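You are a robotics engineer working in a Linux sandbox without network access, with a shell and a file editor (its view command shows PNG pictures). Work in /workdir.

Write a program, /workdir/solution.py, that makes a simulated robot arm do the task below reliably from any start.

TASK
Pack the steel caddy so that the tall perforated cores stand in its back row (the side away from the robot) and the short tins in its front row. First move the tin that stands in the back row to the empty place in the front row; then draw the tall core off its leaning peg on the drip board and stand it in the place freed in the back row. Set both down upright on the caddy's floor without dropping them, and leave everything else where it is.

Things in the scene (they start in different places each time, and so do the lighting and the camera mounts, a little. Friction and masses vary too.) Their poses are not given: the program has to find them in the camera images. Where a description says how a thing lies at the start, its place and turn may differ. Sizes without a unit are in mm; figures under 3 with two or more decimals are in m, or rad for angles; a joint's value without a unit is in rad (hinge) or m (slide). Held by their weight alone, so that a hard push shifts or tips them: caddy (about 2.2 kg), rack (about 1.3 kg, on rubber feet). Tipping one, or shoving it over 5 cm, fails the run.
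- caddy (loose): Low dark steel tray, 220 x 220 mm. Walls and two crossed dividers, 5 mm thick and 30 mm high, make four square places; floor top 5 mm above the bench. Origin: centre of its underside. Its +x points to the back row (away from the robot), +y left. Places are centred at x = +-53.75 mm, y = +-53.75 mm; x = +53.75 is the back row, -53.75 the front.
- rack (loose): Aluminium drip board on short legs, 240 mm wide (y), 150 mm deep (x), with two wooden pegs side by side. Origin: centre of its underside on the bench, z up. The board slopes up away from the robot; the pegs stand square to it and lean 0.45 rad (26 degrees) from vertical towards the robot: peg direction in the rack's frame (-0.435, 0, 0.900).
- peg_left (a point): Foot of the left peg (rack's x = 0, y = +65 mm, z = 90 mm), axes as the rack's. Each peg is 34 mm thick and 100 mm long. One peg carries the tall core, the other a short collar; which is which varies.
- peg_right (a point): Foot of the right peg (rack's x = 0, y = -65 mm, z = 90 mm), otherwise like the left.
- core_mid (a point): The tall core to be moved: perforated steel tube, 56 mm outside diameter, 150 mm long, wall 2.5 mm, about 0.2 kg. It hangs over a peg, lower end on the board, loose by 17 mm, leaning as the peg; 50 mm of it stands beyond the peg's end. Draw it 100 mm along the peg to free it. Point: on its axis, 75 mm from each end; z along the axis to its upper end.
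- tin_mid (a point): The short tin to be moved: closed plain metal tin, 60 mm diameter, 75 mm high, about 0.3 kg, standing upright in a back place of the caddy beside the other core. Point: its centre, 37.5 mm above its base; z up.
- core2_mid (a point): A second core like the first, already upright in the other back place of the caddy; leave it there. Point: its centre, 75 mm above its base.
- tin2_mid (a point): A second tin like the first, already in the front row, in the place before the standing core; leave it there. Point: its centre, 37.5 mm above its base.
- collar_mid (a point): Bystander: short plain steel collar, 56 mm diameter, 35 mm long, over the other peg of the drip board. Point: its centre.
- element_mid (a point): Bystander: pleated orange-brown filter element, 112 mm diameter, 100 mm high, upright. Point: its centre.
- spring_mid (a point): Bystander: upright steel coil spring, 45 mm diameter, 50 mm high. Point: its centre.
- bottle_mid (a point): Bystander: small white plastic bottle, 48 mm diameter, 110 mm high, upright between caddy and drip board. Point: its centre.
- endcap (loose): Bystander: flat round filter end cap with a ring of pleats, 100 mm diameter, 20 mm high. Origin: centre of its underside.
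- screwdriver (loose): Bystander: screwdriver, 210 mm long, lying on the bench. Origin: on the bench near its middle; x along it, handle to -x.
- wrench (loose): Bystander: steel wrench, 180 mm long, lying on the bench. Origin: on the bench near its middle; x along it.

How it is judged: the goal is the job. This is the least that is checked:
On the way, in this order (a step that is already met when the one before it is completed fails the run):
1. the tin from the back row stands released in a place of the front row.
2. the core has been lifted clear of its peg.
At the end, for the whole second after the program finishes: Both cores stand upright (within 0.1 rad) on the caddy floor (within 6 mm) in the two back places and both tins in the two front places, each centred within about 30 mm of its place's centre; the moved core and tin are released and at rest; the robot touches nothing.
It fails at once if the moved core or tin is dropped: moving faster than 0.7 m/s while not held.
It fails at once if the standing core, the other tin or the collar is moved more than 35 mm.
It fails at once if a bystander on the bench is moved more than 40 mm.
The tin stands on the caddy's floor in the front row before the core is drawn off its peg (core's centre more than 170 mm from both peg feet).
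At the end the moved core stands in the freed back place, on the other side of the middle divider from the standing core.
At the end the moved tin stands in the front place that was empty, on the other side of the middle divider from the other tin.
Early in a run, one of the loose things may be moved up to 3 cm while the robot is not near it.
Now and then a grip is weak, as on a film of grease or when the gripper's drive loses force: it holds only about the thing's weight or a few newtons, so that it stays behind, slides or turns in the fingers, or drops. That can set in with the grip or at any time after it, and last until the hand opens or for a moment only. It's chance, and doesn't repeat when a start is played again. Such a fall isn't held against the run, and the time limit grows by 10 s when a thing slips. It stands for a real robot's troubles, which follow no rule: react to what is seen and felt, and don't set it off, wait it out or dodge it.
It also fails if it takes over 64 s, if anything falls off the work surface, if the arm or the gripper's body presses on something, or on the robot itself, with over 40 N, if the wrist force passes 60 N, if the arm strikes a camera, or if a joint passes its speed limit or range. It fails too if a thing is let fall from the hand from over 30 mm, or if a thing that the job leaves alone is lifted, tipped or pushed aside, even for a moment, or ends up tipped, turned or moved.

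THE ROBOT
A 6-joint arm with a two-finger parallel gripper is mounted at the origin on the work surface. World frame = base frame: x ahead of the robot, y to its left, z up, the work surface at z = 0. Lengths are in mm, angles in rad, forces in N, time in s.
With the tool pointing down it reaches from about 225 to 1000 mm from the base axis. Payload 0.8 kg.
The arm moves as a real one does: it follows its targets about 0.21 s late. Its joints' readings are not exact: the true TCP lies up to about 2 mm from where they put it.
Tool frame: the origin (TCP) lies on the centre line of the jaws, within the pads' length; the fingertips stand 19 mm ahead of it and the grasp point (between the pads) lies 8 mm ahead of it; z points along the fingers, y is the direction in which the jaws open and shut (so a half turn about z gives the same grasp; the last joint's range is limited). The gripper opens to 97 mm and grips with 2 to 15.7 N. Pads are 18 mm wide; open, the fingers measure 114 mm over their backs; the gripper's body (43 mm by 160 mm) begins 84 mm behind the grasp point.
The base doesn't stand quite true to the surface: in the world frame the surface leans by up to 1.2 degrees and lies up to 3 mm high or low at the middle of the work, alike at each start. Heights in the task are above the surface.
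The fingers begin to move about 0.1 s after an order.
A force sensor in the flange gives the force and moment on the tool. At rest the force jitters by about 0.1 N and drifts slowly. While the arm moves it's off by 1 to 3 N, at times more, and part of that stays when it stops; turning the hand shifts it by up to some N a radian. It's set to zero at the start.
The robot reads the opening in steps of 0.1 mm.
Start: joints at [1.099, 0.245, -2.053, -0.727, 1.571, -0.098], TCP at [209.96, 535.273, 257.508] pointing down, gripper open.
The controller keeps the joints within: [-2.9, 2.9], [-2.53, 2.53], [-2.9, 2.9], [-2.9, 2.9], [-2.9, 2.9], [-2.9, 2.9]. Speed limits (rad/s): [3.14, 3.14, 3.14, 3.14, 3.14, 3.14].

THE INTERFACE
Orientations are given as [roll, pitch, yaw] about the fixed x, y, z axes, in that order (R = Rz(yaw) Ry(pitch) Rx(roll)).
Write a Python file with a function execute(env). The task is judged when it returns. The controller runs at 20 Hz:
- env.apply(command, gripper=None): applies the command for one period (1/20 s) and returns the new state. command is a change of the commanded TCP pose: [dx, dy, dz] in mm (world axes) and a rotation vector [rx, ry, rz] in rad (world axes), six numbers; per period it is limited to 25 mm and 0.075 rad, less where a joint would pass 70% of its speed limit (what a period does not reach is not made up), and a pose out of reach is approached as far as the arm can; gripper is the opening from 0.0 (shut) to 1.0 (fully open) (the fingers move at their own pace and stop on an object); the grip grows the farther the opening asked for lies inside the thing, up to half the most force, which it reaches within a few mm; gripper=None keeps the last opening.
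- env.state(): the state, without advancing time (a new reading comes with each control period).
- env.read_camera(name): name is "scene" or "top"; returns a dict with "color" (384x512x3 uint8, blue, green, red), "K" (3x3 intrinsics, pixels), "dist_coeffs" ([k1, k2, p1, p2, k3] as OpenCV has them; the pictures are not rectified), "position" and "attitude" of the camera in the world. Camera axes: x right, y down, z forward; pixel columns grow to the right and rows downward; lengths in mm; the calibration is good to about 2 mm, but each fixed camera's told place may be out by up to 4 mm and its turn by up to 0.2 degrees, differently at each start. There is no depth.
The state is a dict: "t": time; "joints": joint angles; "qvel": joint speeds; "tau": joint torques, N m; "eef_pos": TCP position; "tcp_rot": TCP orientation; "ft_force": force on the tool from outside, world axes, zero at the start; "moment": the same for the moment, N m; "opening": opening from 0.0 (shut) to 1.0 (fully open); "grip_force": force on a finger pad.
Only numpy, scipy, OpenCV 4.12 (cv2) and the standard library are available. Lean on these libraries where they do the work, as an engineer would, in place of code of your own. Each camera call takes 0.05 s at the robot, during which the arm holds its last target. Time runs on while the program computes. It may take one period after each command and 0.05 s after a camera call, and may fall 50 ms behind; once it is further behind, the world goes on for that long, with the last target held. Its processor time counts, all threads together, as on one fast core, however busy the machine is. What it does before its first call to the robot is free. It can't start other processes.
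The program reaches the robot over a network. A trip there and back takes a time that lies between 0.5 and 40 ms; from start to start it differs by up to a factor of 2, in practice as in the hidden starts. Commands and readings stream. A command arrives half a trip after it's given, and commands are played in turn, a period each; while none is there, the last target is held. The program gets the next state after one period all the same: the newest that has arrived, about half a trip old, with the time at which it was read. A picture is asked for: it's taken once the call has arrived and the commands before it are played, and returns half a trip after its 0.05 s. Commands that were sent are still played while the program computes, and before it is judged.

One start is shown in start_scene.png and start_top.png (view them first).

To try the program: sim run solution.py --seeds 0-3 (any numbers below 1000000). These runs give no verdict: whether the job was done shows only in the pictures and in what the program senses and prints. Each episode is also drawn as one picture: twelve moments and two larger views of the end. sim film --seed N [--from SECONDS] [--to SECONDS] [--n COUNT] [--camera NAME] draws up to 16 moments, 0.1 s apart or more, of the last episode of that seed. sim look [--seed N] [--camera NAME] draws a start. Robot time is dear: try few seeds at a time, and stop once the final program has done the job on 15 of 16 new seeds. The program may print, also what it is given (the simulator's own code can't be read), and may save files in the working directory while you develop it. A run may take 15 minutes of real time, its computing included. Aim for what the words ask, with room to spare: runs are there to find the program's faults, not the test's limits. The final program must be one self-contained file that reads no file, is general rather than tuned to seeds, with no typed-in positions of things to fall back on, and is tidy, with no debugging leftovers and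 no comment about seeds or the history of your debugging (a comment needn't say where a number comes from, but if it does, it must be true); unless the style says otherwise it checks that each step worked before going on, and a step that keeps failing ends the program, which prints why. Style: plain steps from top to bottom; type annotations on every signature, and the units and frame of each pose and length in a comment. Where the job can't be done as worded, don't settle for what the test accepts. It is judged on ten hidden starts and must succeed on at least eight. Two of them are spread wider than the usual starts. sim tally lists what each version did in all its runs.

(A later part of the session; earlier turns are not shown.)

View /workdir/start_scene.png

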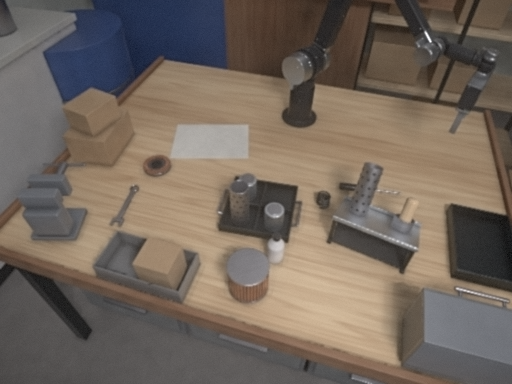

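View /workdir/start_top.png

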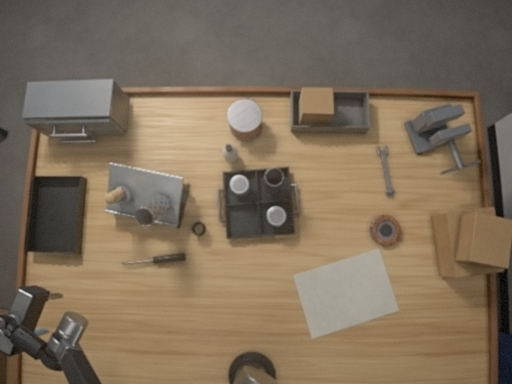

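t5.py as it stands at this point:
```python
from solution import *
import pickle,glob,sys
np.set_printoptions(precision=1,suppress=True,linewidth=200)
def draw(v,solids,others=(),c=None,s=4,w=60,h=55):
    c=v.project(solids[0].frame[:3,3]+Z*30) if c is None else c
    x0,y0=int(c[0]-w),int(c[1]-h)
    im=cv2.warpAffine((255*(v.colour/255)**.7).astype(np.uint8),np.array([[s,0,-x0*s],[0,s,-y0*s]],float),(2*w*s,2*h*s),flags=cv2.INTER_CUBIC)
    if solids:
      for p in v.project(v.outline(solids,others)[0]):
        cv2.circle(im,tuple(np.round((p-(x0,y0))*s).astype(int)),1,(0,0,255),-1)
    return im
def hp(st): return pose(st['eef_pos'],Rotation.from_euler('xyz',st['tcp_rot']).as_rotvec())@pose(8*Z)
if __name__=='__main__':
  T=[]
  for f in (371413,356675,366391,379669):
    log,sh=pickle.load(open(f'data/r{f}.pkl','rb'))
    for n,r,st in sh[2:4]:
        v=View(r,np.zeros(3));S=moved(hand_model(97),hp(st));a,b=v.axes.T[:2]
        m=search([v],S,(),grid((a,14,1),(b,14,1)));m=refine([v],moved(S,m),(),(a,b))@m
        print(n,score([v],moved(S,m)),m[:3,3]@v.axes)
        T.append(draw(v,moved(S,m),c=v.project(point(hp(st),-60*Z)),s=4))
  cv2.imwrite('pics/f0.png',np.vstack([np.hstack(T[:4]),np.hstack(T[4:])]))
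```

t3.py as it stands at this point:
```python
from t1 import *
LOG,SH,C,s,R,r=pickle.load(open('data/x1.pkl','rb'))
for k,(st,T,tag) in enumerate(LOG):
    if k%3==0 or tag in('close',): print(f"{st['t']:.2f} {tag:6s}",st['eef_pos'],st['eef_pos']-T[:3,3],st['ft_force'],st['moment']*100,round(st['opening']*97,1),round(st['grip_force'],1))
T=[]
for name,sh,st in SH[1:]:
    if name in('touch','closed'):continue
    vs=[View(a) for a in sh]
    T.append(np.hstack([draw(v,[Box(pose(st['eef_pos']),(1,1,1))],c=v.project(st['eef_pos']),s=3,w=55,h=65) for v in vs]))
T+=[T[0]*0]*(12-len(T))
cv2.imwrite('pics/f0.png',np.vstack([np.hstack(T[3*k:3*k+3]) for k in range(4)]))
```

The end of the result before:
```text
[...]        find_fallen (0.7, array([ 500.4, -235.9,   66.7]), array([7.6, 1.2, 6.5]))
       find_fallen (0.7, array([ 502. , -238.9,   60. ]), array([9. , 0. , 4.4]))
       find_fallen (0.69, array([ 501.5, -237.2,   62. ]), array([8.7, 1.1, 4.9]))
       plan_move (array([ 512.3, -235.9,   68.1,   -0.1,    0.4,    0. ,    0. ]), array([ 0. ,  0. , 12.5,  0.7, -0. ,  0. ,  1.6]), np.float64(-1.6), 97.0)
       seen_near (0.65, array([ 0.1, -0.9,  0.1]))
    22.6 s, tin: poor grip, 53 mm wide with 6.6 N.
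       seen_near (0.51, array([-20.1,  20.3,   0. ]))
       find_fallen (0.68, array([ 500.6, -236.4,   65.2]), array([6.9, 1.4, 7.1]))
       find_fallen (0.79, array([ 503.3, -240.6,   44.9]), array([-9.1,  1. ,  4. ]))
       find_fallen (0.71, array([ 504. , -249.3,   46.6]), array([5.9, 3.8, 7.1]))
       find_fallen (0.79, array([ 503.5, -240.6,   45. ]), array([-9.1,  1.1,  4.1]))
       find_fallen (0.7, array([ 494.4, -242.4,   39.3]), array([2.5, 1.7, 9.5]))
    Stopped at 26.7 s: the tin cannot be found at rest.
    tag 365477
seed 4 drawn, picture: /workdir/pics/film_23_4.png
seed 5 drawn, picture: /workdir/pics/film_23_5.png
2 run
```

```bash
cd /workdir; cat > shots.py <<'E'
from t5 import *
def load(tag): return pickle.load(open(f'data/q{tag}.pkl','rb'))
def ctxb(sh,ctx,k):
    C,col,R,peg,th,cor,fn=ctx[k]
    b=Bench(C,col,R,peg,{'tin':Cylinder(th['tin'],30,75),'core':Cylinder(th['core'],28,150)},[sh[0][1],sh[1][1]],[])
    return b,View(sh[k][1],cor[sh[k][0]]),fn,cor
if __name__=='__main__':
    T=[]
    for tag in sys.argv[2:]:
        log,sh,ctx=load(tag)
        for k in ctx:
            b,v,fn,_=ctxb(sh,ctx,k)
            if fn in sys.argv[1].split(','):
                im=draw(v,[],c=v.project(b.caddy[:3,3]+Z*50),s=3,w=55,h=55);cv2.putText(im,f"{k} {fn} {sh[k][2]['t']:.1f}",(3,15),0,.5,(0,255,255));T.append(im)
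    T+=[T[0]*0]*(-len(T)%6)
    cv2.imwrite('pics/f0.png',np.vstack([np.hstack(T[k:k+6]) for k in range(0,len(T),6)]))
E
python3 shots.py look_for,seen_in_hand,still_at_source 357376 365477; python3 - <<'E'
import pickle,numpy as np
np.set_printoptions(precision=2,suppress=True,linewidth=200)
log,sh,ctx=pickle.load(open('/workdir/data/q357376.pkl','rb'))
for st,c,g in log[::3]:
    if st['t']>10: print(round(st['t'],2),st['eef_pos'],st['joints'],st['qvel'])
E
```

View /workdir/pics/f0.png

```text
10.15 [502.62 -25.18 107.37] [-0.16  0.46 -2.35 -1.24  1.57 -1.93] [ 0.   -0.02 -0.09 -0.05  0.   -0.  ]
10.3 [499.38 -24.68 106.48] [-0.16  0.46 -2.36 -1.24  1.57 -1.93] [-0.   -0.   -0.02 -0.02 -0.01 -0.  ]
10.45 [498.33 -24.49 106.19] [-0.16  0.46 -2.36 -1.25  1.57 -1.93] [-0.   -0.   -0.01 -0.   -0.    0.  ]
10.6 [497.67 -24.27 105.96] [-0.16  0.46 -2.36 -1.25  1.57 -1.93] [-0.   -0.   -0.01 -0.    0.    0.  ]
10.75 [497.6  -24.22 106.45] [-0.16  0.46 -2.36 -1.25  1.57 -1.93] [ 0.   -0.04  0.    0.    0.    0.  ]
10.9 [495.13 -23.79 113.21] [-0.16  0.43 -2.36 -1.22  1.57 -1.93] [-0.   -0.28  0.    0.35  0.    0.  ]
11.05 [492.32 -23.33 134.38] [-0.16  0.37 -2.35 -1.14  1.57 -1.93] [-0.   -0.49  0.12  0.59 -0.   -0.  ]
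11.2 [493.63 -23.54 163.34] [-0.16  0.3  -2.33 -1.06  1.57 -1.93] [ 0.   -0.41  0.13  0.5   0.    0.  ]
11.42 [494.22 -23.64 185.83] [-0.16  0.25 -2.31 -0.99  1.57 -1.93] [-0.   -0.12  0.08  0.23  0.    0.  ]
11.57 [494.59 -23.71 199.55] [-0.16  0.22 -2.3  -0.94  1.57 -1.93] [ 0.   -0.33  0.17  0.53 -0.    0.  ]
11.72 [494.82 -22.57 233.46] [-0.16  0.15 -2.26 -0.83  1.57 -1.92] [ 0.06 -0.58  0.32  0.88  0.    0.1 ]
11.87 [490.45 -10.06 278.1 ] [-0.14  0.06 -2.22 -0.7   1.57 -1.88] [ 0.29 -0.58  0.19  0.72  0.    0.46]
12.02 [474.94  24.27 307.76] [-0.07 -0.02 -2.21 -0.62  1.57 -1.78] [ 0.62 -0.44 -0.01  0.32  0.    0.93]
12.17 [451.33  76.71 319.95] [ 0.04 -0.08 -2.23 -0.59  1.57 -1.62] [ 0.85 -0.31 -0.2   0.12 -0.    1.23]
12.32 [421.49 135.26 321.68] [ 0.18 -0.11 -2.25 -0.58  1.57 -1.42] [ 0.97 -0.16 -0.12  0.04 -0.    1.37]
12.47 [391.06 195.04 322.17] [ 0.33 -0.12 -2.26 -0.57  1.57 -1.21] [ 1.03 -0.01 -0.01  0.01  0.    1.43]
12.62 [356.91 253.16 321.51] [ 0.49 -0.12 -2.26 -0.57  1.57 -0.99] [ 1.03  0.09  0.05 -0.    0.    1.43]
12.77 [324.9  311.54 321.12] [ 0.64 -0.09 -2.24 -0.57  1.57 -0.78] [ 0.98  0.28  0.25 -0.03  0.    1.39]
12.92 [294.55 370.98 321.68] [ 0.78 -0.04 -2.19 -0.58  1.57 -0.58] [ 0.9   0.39  0.37 -0.01  0.    1.31]
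13.07 [264.19 430.39 322.01] [ 0.91  0.02 -2.12 -0.58  1.57 -0.39] [ 0.79  0.47  0.46 -0.    0.    1.18]
13.22 [237.03 483.32 315.21] [ 1.01  0.1  -2.07 -0.6   1.57 -0.24] [ 0.55  0.51  0.28 -0.23 -0.    0.83]
13.37 [218.54 516.58 294.48] [ 1.07  0.17 -2.04 -0.64  1.57 -0.15] [ 0.26  0.41  0.03 -0.36  0.    0.4 ]
13.52 [212.15 531.48 275.38] [ 1.09  0.21 -2.04 -0.69  1.57 -0.11] [ 0.07  0.21  0.   -0.26 -0.    0.13]
13.67 [210.85 535.42 265.33] [ 1.1   0.23 -2.05 -0.72  1.57 -0.1 ] [ 0.01  0.08 -0.04 -0.09  0.    0.04]
15.82 [209.95 535.28 257.51] [ 1.1   0.25 -2.05 -0.73  1.57 -0.1 ] [-0.  0.  0. -0.  0. -0.]
15.97 [209.56 534.51 256.87] [ 1.1   0.25 -2.05 -0.72  1.57 -0.1 ] [-0.   -0.   -0.    0.19  0.    0.  ]
16.12 [207.9  529.92 267.2 ] [ 1.1   0.22 -2.05 -0.69  1.57 -0.1 ] [-0.05 -0.32  0.06  0.24 -0.02 -0.  ]
16.27 [217.81 516.24 298.02] [ 1.07  0.16 -2.05 -0.66  1.56 -0.11] [-0.3  -0.53 -0.22 -0.   -0.05 -0.17]
16.43 [236.65 474.21 314.74] [ 1.01  0.07 -2.12 -0.69  1.56 -0.15] [-0.59 -0.6  -0.66 -0.41 -0.02 -0.36]
16.57 [261.79 416.52 319.13] [ 0.9  -0.02 -2.23 -0.77  1.56 -0.22] [-0.82 -0.58 -0.73 -0.56  0.07 -0.54]
16.73 [287.98 354.99 320.09] [ 0.76 -0.1  -2.34 -0.85  1.58 -0.31] [-1.02 -0.51 -0.65 -0.55  0.22 -0.71]
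16.88 [314.2  292.53 320.07] [ 0.59 -0.17 -2.42 -0.93  1.63 -0.43] [-1.22 -0.39 -0.51 -0.46  0.39 -0.87]
17.02 [340.17 230.06 319.67] [ 0.4  -0.22 -2.49 -0.99  1.7  -0.57] [-1.38 -0.23 -0.34 -0.33  0.55 -1.  ]
17.18 [365.97 167.88 319.16] [ 0.18 -0.24 -2.53 -1.03  1.79 -0.73] [-1.44 -0.03 -0.15 -0.17  0.67 -1.04]
17.32 [390.88 105.93 321.01] [-0.03 -0.23 -2.53 -1.04  1.89 -0.88] [-1.38  0.13 -0.   -0.01  0.7  -1.  ]
17.48 [413.5   44.93 317.94] [-0.22 -0.19 -2.52 -1.03  2.   -1.02] [-1.19  0.38  0.22  0.08  0.65 -0.86]
17.62 [436.31 -10.23 310.58] [-0.37 -0.12 -2.49 -1.04  2.08 -1.13] [-0.79  0.63  0.11 -0.31  0.46 -0.57]
17.77 [454.1  -48.47 284.88] [-0.46  0.   -2.49 -1.14  2.13 -1.19] [-0.37  0.97 -0.09 -1.06  0.22 -0.26]
17.93 [462.61 -64.93 232.32] [-0.49  0.18 -2.53 -1.34  2.15 -1.22] [-0.11  1.36 -0.31 -1.59  0.07 -0.08]
18.07 [463.47 -68.66 172.38] [-0.5   0.38 -2.56 -1.57  2.16 -1.22] [-0.03  1.25 -0.16 -1.33  0.02 -0.02]
18.23 [461.82 -68.53 131.55] [-0.5   0.53 -2.58 -1.73  2.16 -1.22] [-0.01  0.68 -0.05 -0.69  0.   -0.01]
18.38 [460.77 -68.02 115.94] [-0.5   0.59 -2.58 -1.79  2.16 -1.22] [-0.01  0.19 -0.02 -0.24  0.02 -0.01]
18.52 [459.77 -68.26 112.48] [-0.51  0.6  -2.58 -1.81  2.16 -1.23] [-0.02  0.05 -0.02 -0.06  0.01 -0.01]
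18.68 [458.75 -68.79 110.93] [-0.51  0.61 -2.59 -1.82  2.16 -1.23] [-0.01  0.02 -0.01 -0.02  0.   -0.  ]
18.89 [458.05 -69.12 109.72] [-0.51  0.61 -2.59 -1.82  2.16 -1.23] [ 0.    0.02 -0.   -0.03  0.    0.  ]
19.04 [458.57 -68.37 105.95] [-0.51  0.63 -2.59 -1.84  2.16 -1.22] [ 0.08  0.26  0.   -0.29  0.    0.14]
19.19 [462.25 -60.83  91.93] [-0.49  0.69 -2.58 -1.9   2.16 -1.19] [ 0.17  0.45  0.11 -0.43 -0.04  0.2 ]
19.34 [470.66 -52.52  74.66] [-0.46  0.76 -2.56 -1.96  2.15 -1.16] [ 0.19  0.47  0.16 -0.43 -0.04  0.22]
19.49 [479.13 -43.83  56.98] [-0.43  0.82 -2.53 -2.02  2.15 -1.13] [ 0.16  0.39  0.15 -0.32 -0.04  0.18]
19.64 [485.07 -38.6   46.29] [-0.42  0.86 -2.51 -2.05  2.14 -1.11] [ 0.08  0.14  0.08 -0.11 -0.03  0.07]
19.79 [487.82 -36.21  43.75] [-0.41  0.87 -2.51 -2.06  2.14 -1.1 ] [ 0.03  0.03  0.03 -0.04 -0.01  0.02]
19.94 [489.28 -35.45  43.58] [-0.4   0.87 -2.5  -2.06  2.14 -1.1 ] [ 0.01  0.01  0.01 -0.01 -0.    0.01]
20.09 [489.82 -35.2   43.42] [-0.4   0.87 -2.5  -2.06  2.14 -1.1 ] [ 0.  0.  0. -0. -0.  0.]
20.24 [490.09 -35.29  43.46] [-0.4   0.88 -2.5  -2.07  2.14 -1.1 ] [ 0.  0. -0.  0. -0. -0.]
20.39 [490.03 -35.26  43.47] [-0.4   0.87 -2.5  -2.06  2.14 -1.1 ] [ 0.   -0.07 -0.01  0.16 -0.01 -0.  ]
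20.54 [491.44 -36.25  53.55] [-0.4   0.84 -2.51 -2.02  2.14 -1.1 ] [ 0.   -0.41 -0.05  0.32  0.02 -0.  ]
20.69 [492.47 -36.66  73.06] [-0.4   0.77 -2.51 -1.97  2.14 -1.1 ] [ 0.   -0.36 -0.05  0.27  0.    0.  ]
20.84 [491.89 -36.41  83.48] [-0.4   0.74 -2.52 -1.95  2.14 -1.1 ] [ 0.   -0.12 -0.04  0.1  -0.   -0.  ]
21.06 [490.33 -35.71  86.56] [-0.4   0.73 -2.52 -1.94  2.14 -1.1 ] [ 0.   -0.02 -0.01  0.02  0.02 -0.  ]
21.21 [489.73 -35.32  89.06] [-0.4   0.72 -2.53 -1.92  2.14 -1.1 ] [ 0.   -0.2  -0.02  0.21  0.    0.  ]
21.36 [489.45 -35.19 106.97] [-0.4   0.65 -2.53 -1.86  2.14 -1.1 ] [-0.   -0.73 -0.02  0.74 -0.    0.  ]
21.51 [487.98 -34.55 148.63] [-0.4   0.5  -2.53 -1.69  2.14 -1.1 ] [ 0.   -1.27  0.03  1.37 -0.    0.  ]
21.66 [488.29 -34.49 208.01] [-0.4   0.3  -2.5  -1.47  2.14 -1.1 ] [ 0.01 -1.3   0.3   1.5  -0.    0.  ]
21.81 [489.12 -33.97 265.24] [-0.4   0.13 -2.46 -1.28  2.13 -1.12] [ 0.06 -0.84  0.26  0.9  -0.15 -0.23]
21.96 [487.86 -32.89 299.59] [-0.38  0.04 -2.43 -1.21  2.09 -1.17] [ 0.13 -0.34  0.05  0.05 -0.34 -0.5 ]
22.11 [488.52 -32.17 312.13] [-0.36  0.02 -2.43 -1.24  2.03 -1.26] [ 0.18 -0.05 -0.01 -0.43 -0.45 -0.67]
22.26 [489.46 -31.31 316.78] [-0.33  0.02 -2.44 -1.32  1.96 -1.37] [ 0.21 -0.   -0.13 -0.56 -0.51 -0.74]
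22.41 [488.97 -29.81 320.35] [-0.3   0.02 -2.46 -1.4   1.88 -1.48] [ 0.23  0.07 -0.12 -0.59 -0.54 -0.79]
22.56 [489.01 -28.58 320.67] [-0.26  0.03 -2.48 -1.49  1.8  -1.6 ] [ 0.24  0.12 -0.12 -0.59 -0.56 -0.82]
22.71 [489.19 -27.38 320.58] [-0.23  0.05 -2.5  -1.58  1.71 -1.73] [ 0.25  0.15 -0.11 -0.59 -0.58 -0.85]
22.86 [489.42 -26.2  320.47] [-0.19  0.08 -2.51 -1.67  1.62 -1.86] [ 0.25  0.19 -0.09 -0.59 -0.6  -0.88]
23.01 [489.69 -25.03 320.32] [-0.15  0.11 -2.53 -1.76  1.53 -1.99] [ 0.26  0.23 -0.08 -0.6  -0.61 -0.91]
23.16 [490.   -23.87 320.14] [-0.11  0.15 -2.54 -1.85  1.44 -2.13] [ 0.26  0.26 -0.06 -0.61 -0.61 -0.94]
23.31 [490.36 -22.73 319.94] [-0.07  0.19 -2.55 -1.94  1.35 -2.28] [ 0.25  0.3  -0.05 -0.62 -0.62 -0.98]
23.46 [490.78 -21.61 319.72] [-0.04  0.24 -2.55 -2.03  1.25 -2.43] [ 0.24  0.34 -0.02 -0.64 -0.61 -1.02]
23.61 [491.41 -20.4  317.42] [-0.    0.3  -2.55 -2.14  1.17 -2.57] [ 0.2   0.53 -0.03 -0.84 -0.52 -0.9 ]
23.76 [492.73 -19.28 298.84] [ 0.02  0.41 -2.56 -2.29  1.1  -2.68] [ 0.12  0.98 -0.04 -1.19 -0.31 -0.56]
23.91 [494.28 -18.65 253.97] [ 0.03  0.6  -2.56 -2.49  1.07 -2.74] [ 0.04  1.43 -0.   -1.39 -0.11 -0.21]
24.06 [493.6  -18.68 192.45] [ 0.04  0.82 -2.54 -2.68  1.07 -2.76] [ 0.01  1.38  0.23 -1.1  -0.03 -0.06]
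24.21 [493.09 -18.78 141.36] [ 0.04  0.99 -2.51 -2.81  1.06 -2.76] [ 0.    0.86  0.23 -0.61 -0.01 -0.02]
24.36 [491.83 -18.71 114.59] [ 0.04  1.07 -2.48 -2.87  1.06 -2.76] [ 0.    0.3   0.1  -0.21 -0.01  0.  ]
24.51 [491.86 -19.19 107.57] [ 0.04  1.1  -2.47 -2.89  1.06 -2.76] [ 0.    0.09  0.05 -0.07 -0.02 -0.01]
24.66 [492.3  -19.54 105.04] [ 0.04  1.1  -2.46 -2.9   1.06 -2.76] [-0.    0.04  0.02 -0.02 -0.01 -0.  ]
24.95 [492.31 -19.81 102.94] [ 0.04  1.11 -2.46 -2.9   1.05 -2.76] [-0.    0.01  0.   -0.   -0.   -0.  ]
25.1 [492.79 -19.93 101.13] [ 0.04  1.11 -2.46 -2.9   1.05 -2.76] [ 0.01  0.08  0.07 -0.   -0.02  0.  ]
25.25 [496.08 -18.5   89.56] [ 0.04  1.14 -2.44 -2.9   1.05 -2.76] [ 0.03  0.24  0.19  0.   -0.03  0.05]
25.4 [499.31 -16.8   74.81] [ 0.05  1.17 -2.41 -2.9   1.04 -2.75] [ 0.02  0.15  0.11  0.   -0.02  0.03]
25.55 [500.34 -16.23  69.54] [ 0.05  1.19 -2.41 -2.9   1.04 -2.75] [ 0.    0.03  0.03  0.   -0.01  0.01]
25.7 [500.74 -16.23  69.05] [ 0.05  1.19 -2.4  -2.9   1.04 -2.75] [ 0.    0.    0.01 -0.01 -0.    0.  ]
25.85 [500.89 -16.24  68.96] [ 0.05  1.19 -2.4  -2.9   1.04 -2.75] [ 0.  0.  0. -0. -0.  0.]
26.0 [500.92 -16.28  68.92] [ 0.05  1.19 -2.4  -2.9   1.04 -2.75] [ 0.  0.  0. -0.  0.  0.]
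26.15 [500.89 -16.29  68.88] [ 0.05  1.19 -2.4  -2.9   1.04 -2.75] [ 0.  0.  0. -0. -0. -0.]
26.3 [500.88 -16.29  68.86] [ 0.05  1.19 -2.4  -2.9   1.04 -2.75] [-0.  0.  0.  0. -0.  0.]
26.45 [500.86 -16.27  68.79] [ 0.05  1.19 -2.4  -2.9   1.04 -2.75] [-0.    0.    0.    0.    0.01  0.  ]
26.6 [500.81 -16.29  68.65] [ 0.05  1.19 -2.4  -2.9   1.04 -2.75] [-0.  0.  0. -0.  0. -0.]
26.75 [500.82 -15.89  68.64] [ 0.05  1.19 -2.4  -2.9   1.04 -2.75] [ 0.03  0.    0.    0.   -0.    0.03]
26.9 [497.19 -11.28  70.38] [ 0.06  1.18 -2.41 -2.9   1.03 -2.74] [ 0.17 -0.1  -0.22 -0.   -0.14  0.14]
27.05 [482.44   1.06  84.75] [ 0.1   1.16 -2.46 -2.9   1.   -2.71] [ 0.31 -0.24 -0.39 -0.   -0.23  0.25]
27.2 [465.21  15.78 101.56] [ 0.15  1.12 -2.52 -2.9   0.97 -2.67] [ 0.28 -0.19 -0.33 -0.   -0.2   0.23]
27.42 [451.27  25.93 115.21] [ 0.18  1.09 -2.56 -2.9   0.94 -2.64] [ 0.06 -0.12 -0.11  0.07 -0.05  0.06]
27.57 [449.27  26.91 128.09] [ 0.19  1.05 -2.58 -2.87  0.94 -2.64] [ 0.01 -0.53 -0.18  0.39 -0.01  0.02]
27.72 [450.17  27.31 162.7 ] [ 0.19  0.92 -2.61 -2.76  0.94 -2.63] [ 0.   -1.24 -0.22  1.05 -0.    0.  ]
27.87 [452.02  28.45 219.03] [ 0.19  0.69 -2.64 -2.56  0.93 -2.63] [ 0.06 -1.7  -0.09  1.66 -0.03  0.17]
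28.02 [447.48  38.41 272.11] [ 0.22  0.44 -2.64 -2.28  0.92 -2.56] [ 0.32 -1.57 -0.    2.01 -0.09  0.78]
28.17 [431.98  64.65 300.37] [ 0.29  0.23 -2.64 -1.97  0.91 -2.39] [ 0.62 -1.19  0.13  2.15 -0.08  1.52]
28.32 [413.56 105.56 309.52] [ 0.4   0.08 -2.61 -1.64  0.91 -2.12] [ 0.77 -0.86  0.28  2.15  0.    1.93]
28.47 [392.27 153.   311.98] [ 0.51 -0.02 -2.55 -1.33  0.93 -1.83] [ 0.76 -0.53  0.42  1.9   0.25  1.99]
28.62 [369.57 202.31 313.05] [ 0.62 -0.08 -2.48 -1.08  0.98 -1.54] [ 0.7  -0.21  0.5   1.48  0.41  1.87]
28.77 [346.33 251.79 313.85] [ 0.72 -0.09 -2.41 -0.89  1.05 -1.27] [0.62 0.   0.52 1.08 0.53 1.7 ]
28.92 [322.76 300.99 318.25] [ 0.81 -0.08 -2.33 -0.76  1.13 -1.03] [0.54 0.16 0.53 0.73 0.59 1.54]
29.07 [299.61 350.63 319.35] [ 0.88 -0.05 -2.25 -0.67  1.22 -0.81] [0.47 0.29 0.52 0.47 0.63 1.41]
29.22 [276.67 400.53 319.92] [ 0.95  0.   -2.17 -0.61  1.32 -0.6 ] [0.41 0.35 0.51 0.29 0.65 1.32]
29.37 [254.12 450.34 320.14] [ 1.01  0.06 -2.1  -0.58  1.42 -0.41] [0.34 0.4  0.46 0.08 0.62 1.18]
29.52 [234.64 492.31 310.9 ] [ 1.05  0.12 -2.05 -0.59  1.5  -0.26] [ 0.23  0.43  0.19 -0.25  0.44  0.83]
29.67 [222.73 517.66 289.51] [ 1.07  0.18 -2.04 -0.64  1.55 -0.17] [ 0.1   0.35  0.   -0.37  0.2   0.38]
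29.82 [219.77 529.87 272.96] [ 1.08  0.22 -2.04 -0.69  1.56 -0.14] [ 0.03  0.18 -0.05 -0.23  0.07  0.12]
29.97 [218.46 532.61 263.76] [ 1.08  0.24 -2.04 -0.71  1.57 -0.13] [ 0.01  0.07 -0.02 -0.08  0.02  0.03]
30.12 [218.18 533.59 260.73] [ 1.08  0.24 -2.04 -0.72  1.57 -0.13] [ 0.    0.02 -0.   -0.02  0.01  0.01]
30.27 [218.03 533.88 259.47] [ 1.08  0.25 -2.05 -0.72  1.57 -0.12] [ 0.    0.01 -0.   -0.01  0.    0.  ]
30.42 [217.92 533.96 258.87] [ 1.08  0.25 -2.05 -0.72  1.57 -0.12] [ 0.  0. -0. -0.  0.  0.]
30.57 [217.86 534.   258.61] [ 1.08  0.25 -2.05 -0.72  1.57 -0.12] [-0.  0. -0. -0.  0.  0.]
```

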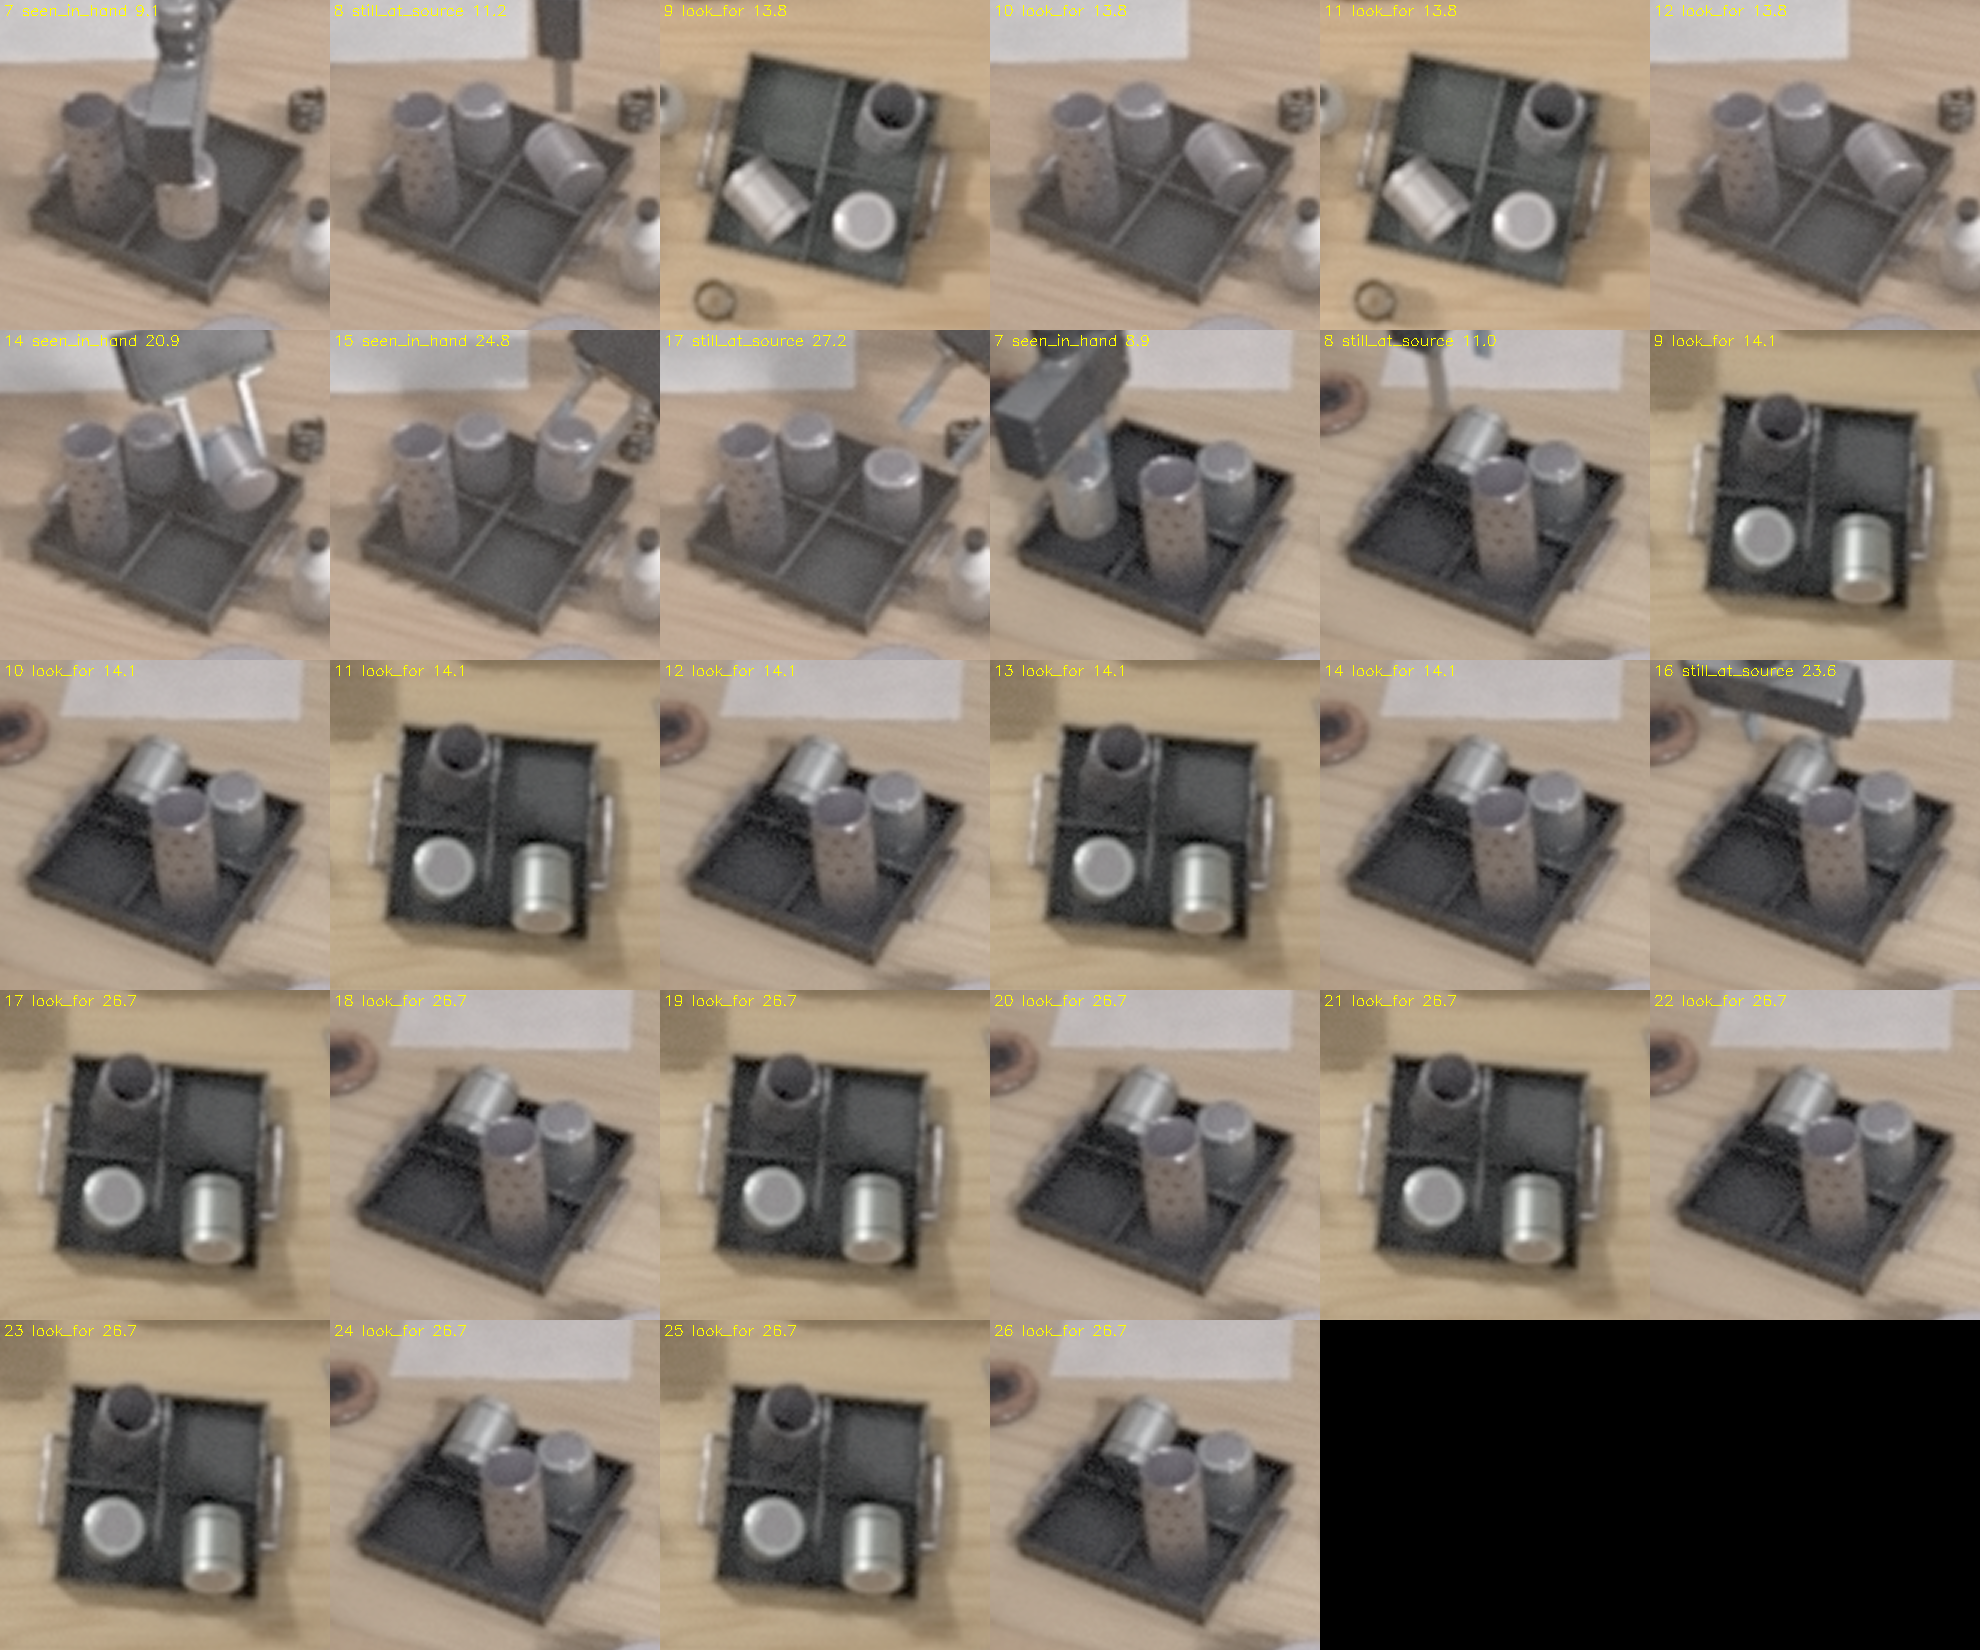

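```bash
cd /workdir; cat > kin.py <<'E'
from t5 import *
np.set_printoptions(precision=3)
S=[]
for f in glob.glob('data/[qr]*.pkl'): S+=[l[0] for l in pickle.load(open(f,'rb'))[0][::5]]
A=[];B=[];E=[]
for st in S:
    q=st['joints'];R=Rotation.from_euler('xyz',st['tcp_rot']).as_matrix();R1=pose(turn=q[0]*Z)[:3,:3]
    th=np.cumsum([q[1],-q[2],q[3]])
    cols=[X,Y,Z]+[np.array([np.sin(t),0,np.cos(t)]) for t in th]+[np.array([np.cos(t),0,-np.sin(t)]) for t in th]+[R1.T@R[:,2]]
    A.append(np.array(cols).T);B.append(R1.T@st['eef_pos'])
    e=Rotation.from_matrix(R1.T@R@DOWN[:3,:3]).as_euler('YXZ');E.append([e[0]-(th[2]-np.pi/2),e[1]+(q[4]-np.pi/2),e[1]-(q[4]-np.pi/2),e[2]+q[5]])
A=np.vstack(A);B=np.concatenate(B);x=np.linalg.lstsq(A,B,rcond=None)[0];print(x,np.abs(A@x-B).max(),np.abs(E).max(0))
E
python3 kin.py
```

```text
[  0.    56.48 245.5  490.55 408.93 147.55   0.    -0.    -0.   192.11] 4.973799150320701e-13 [0.    1.323 0.    0.   ]
```

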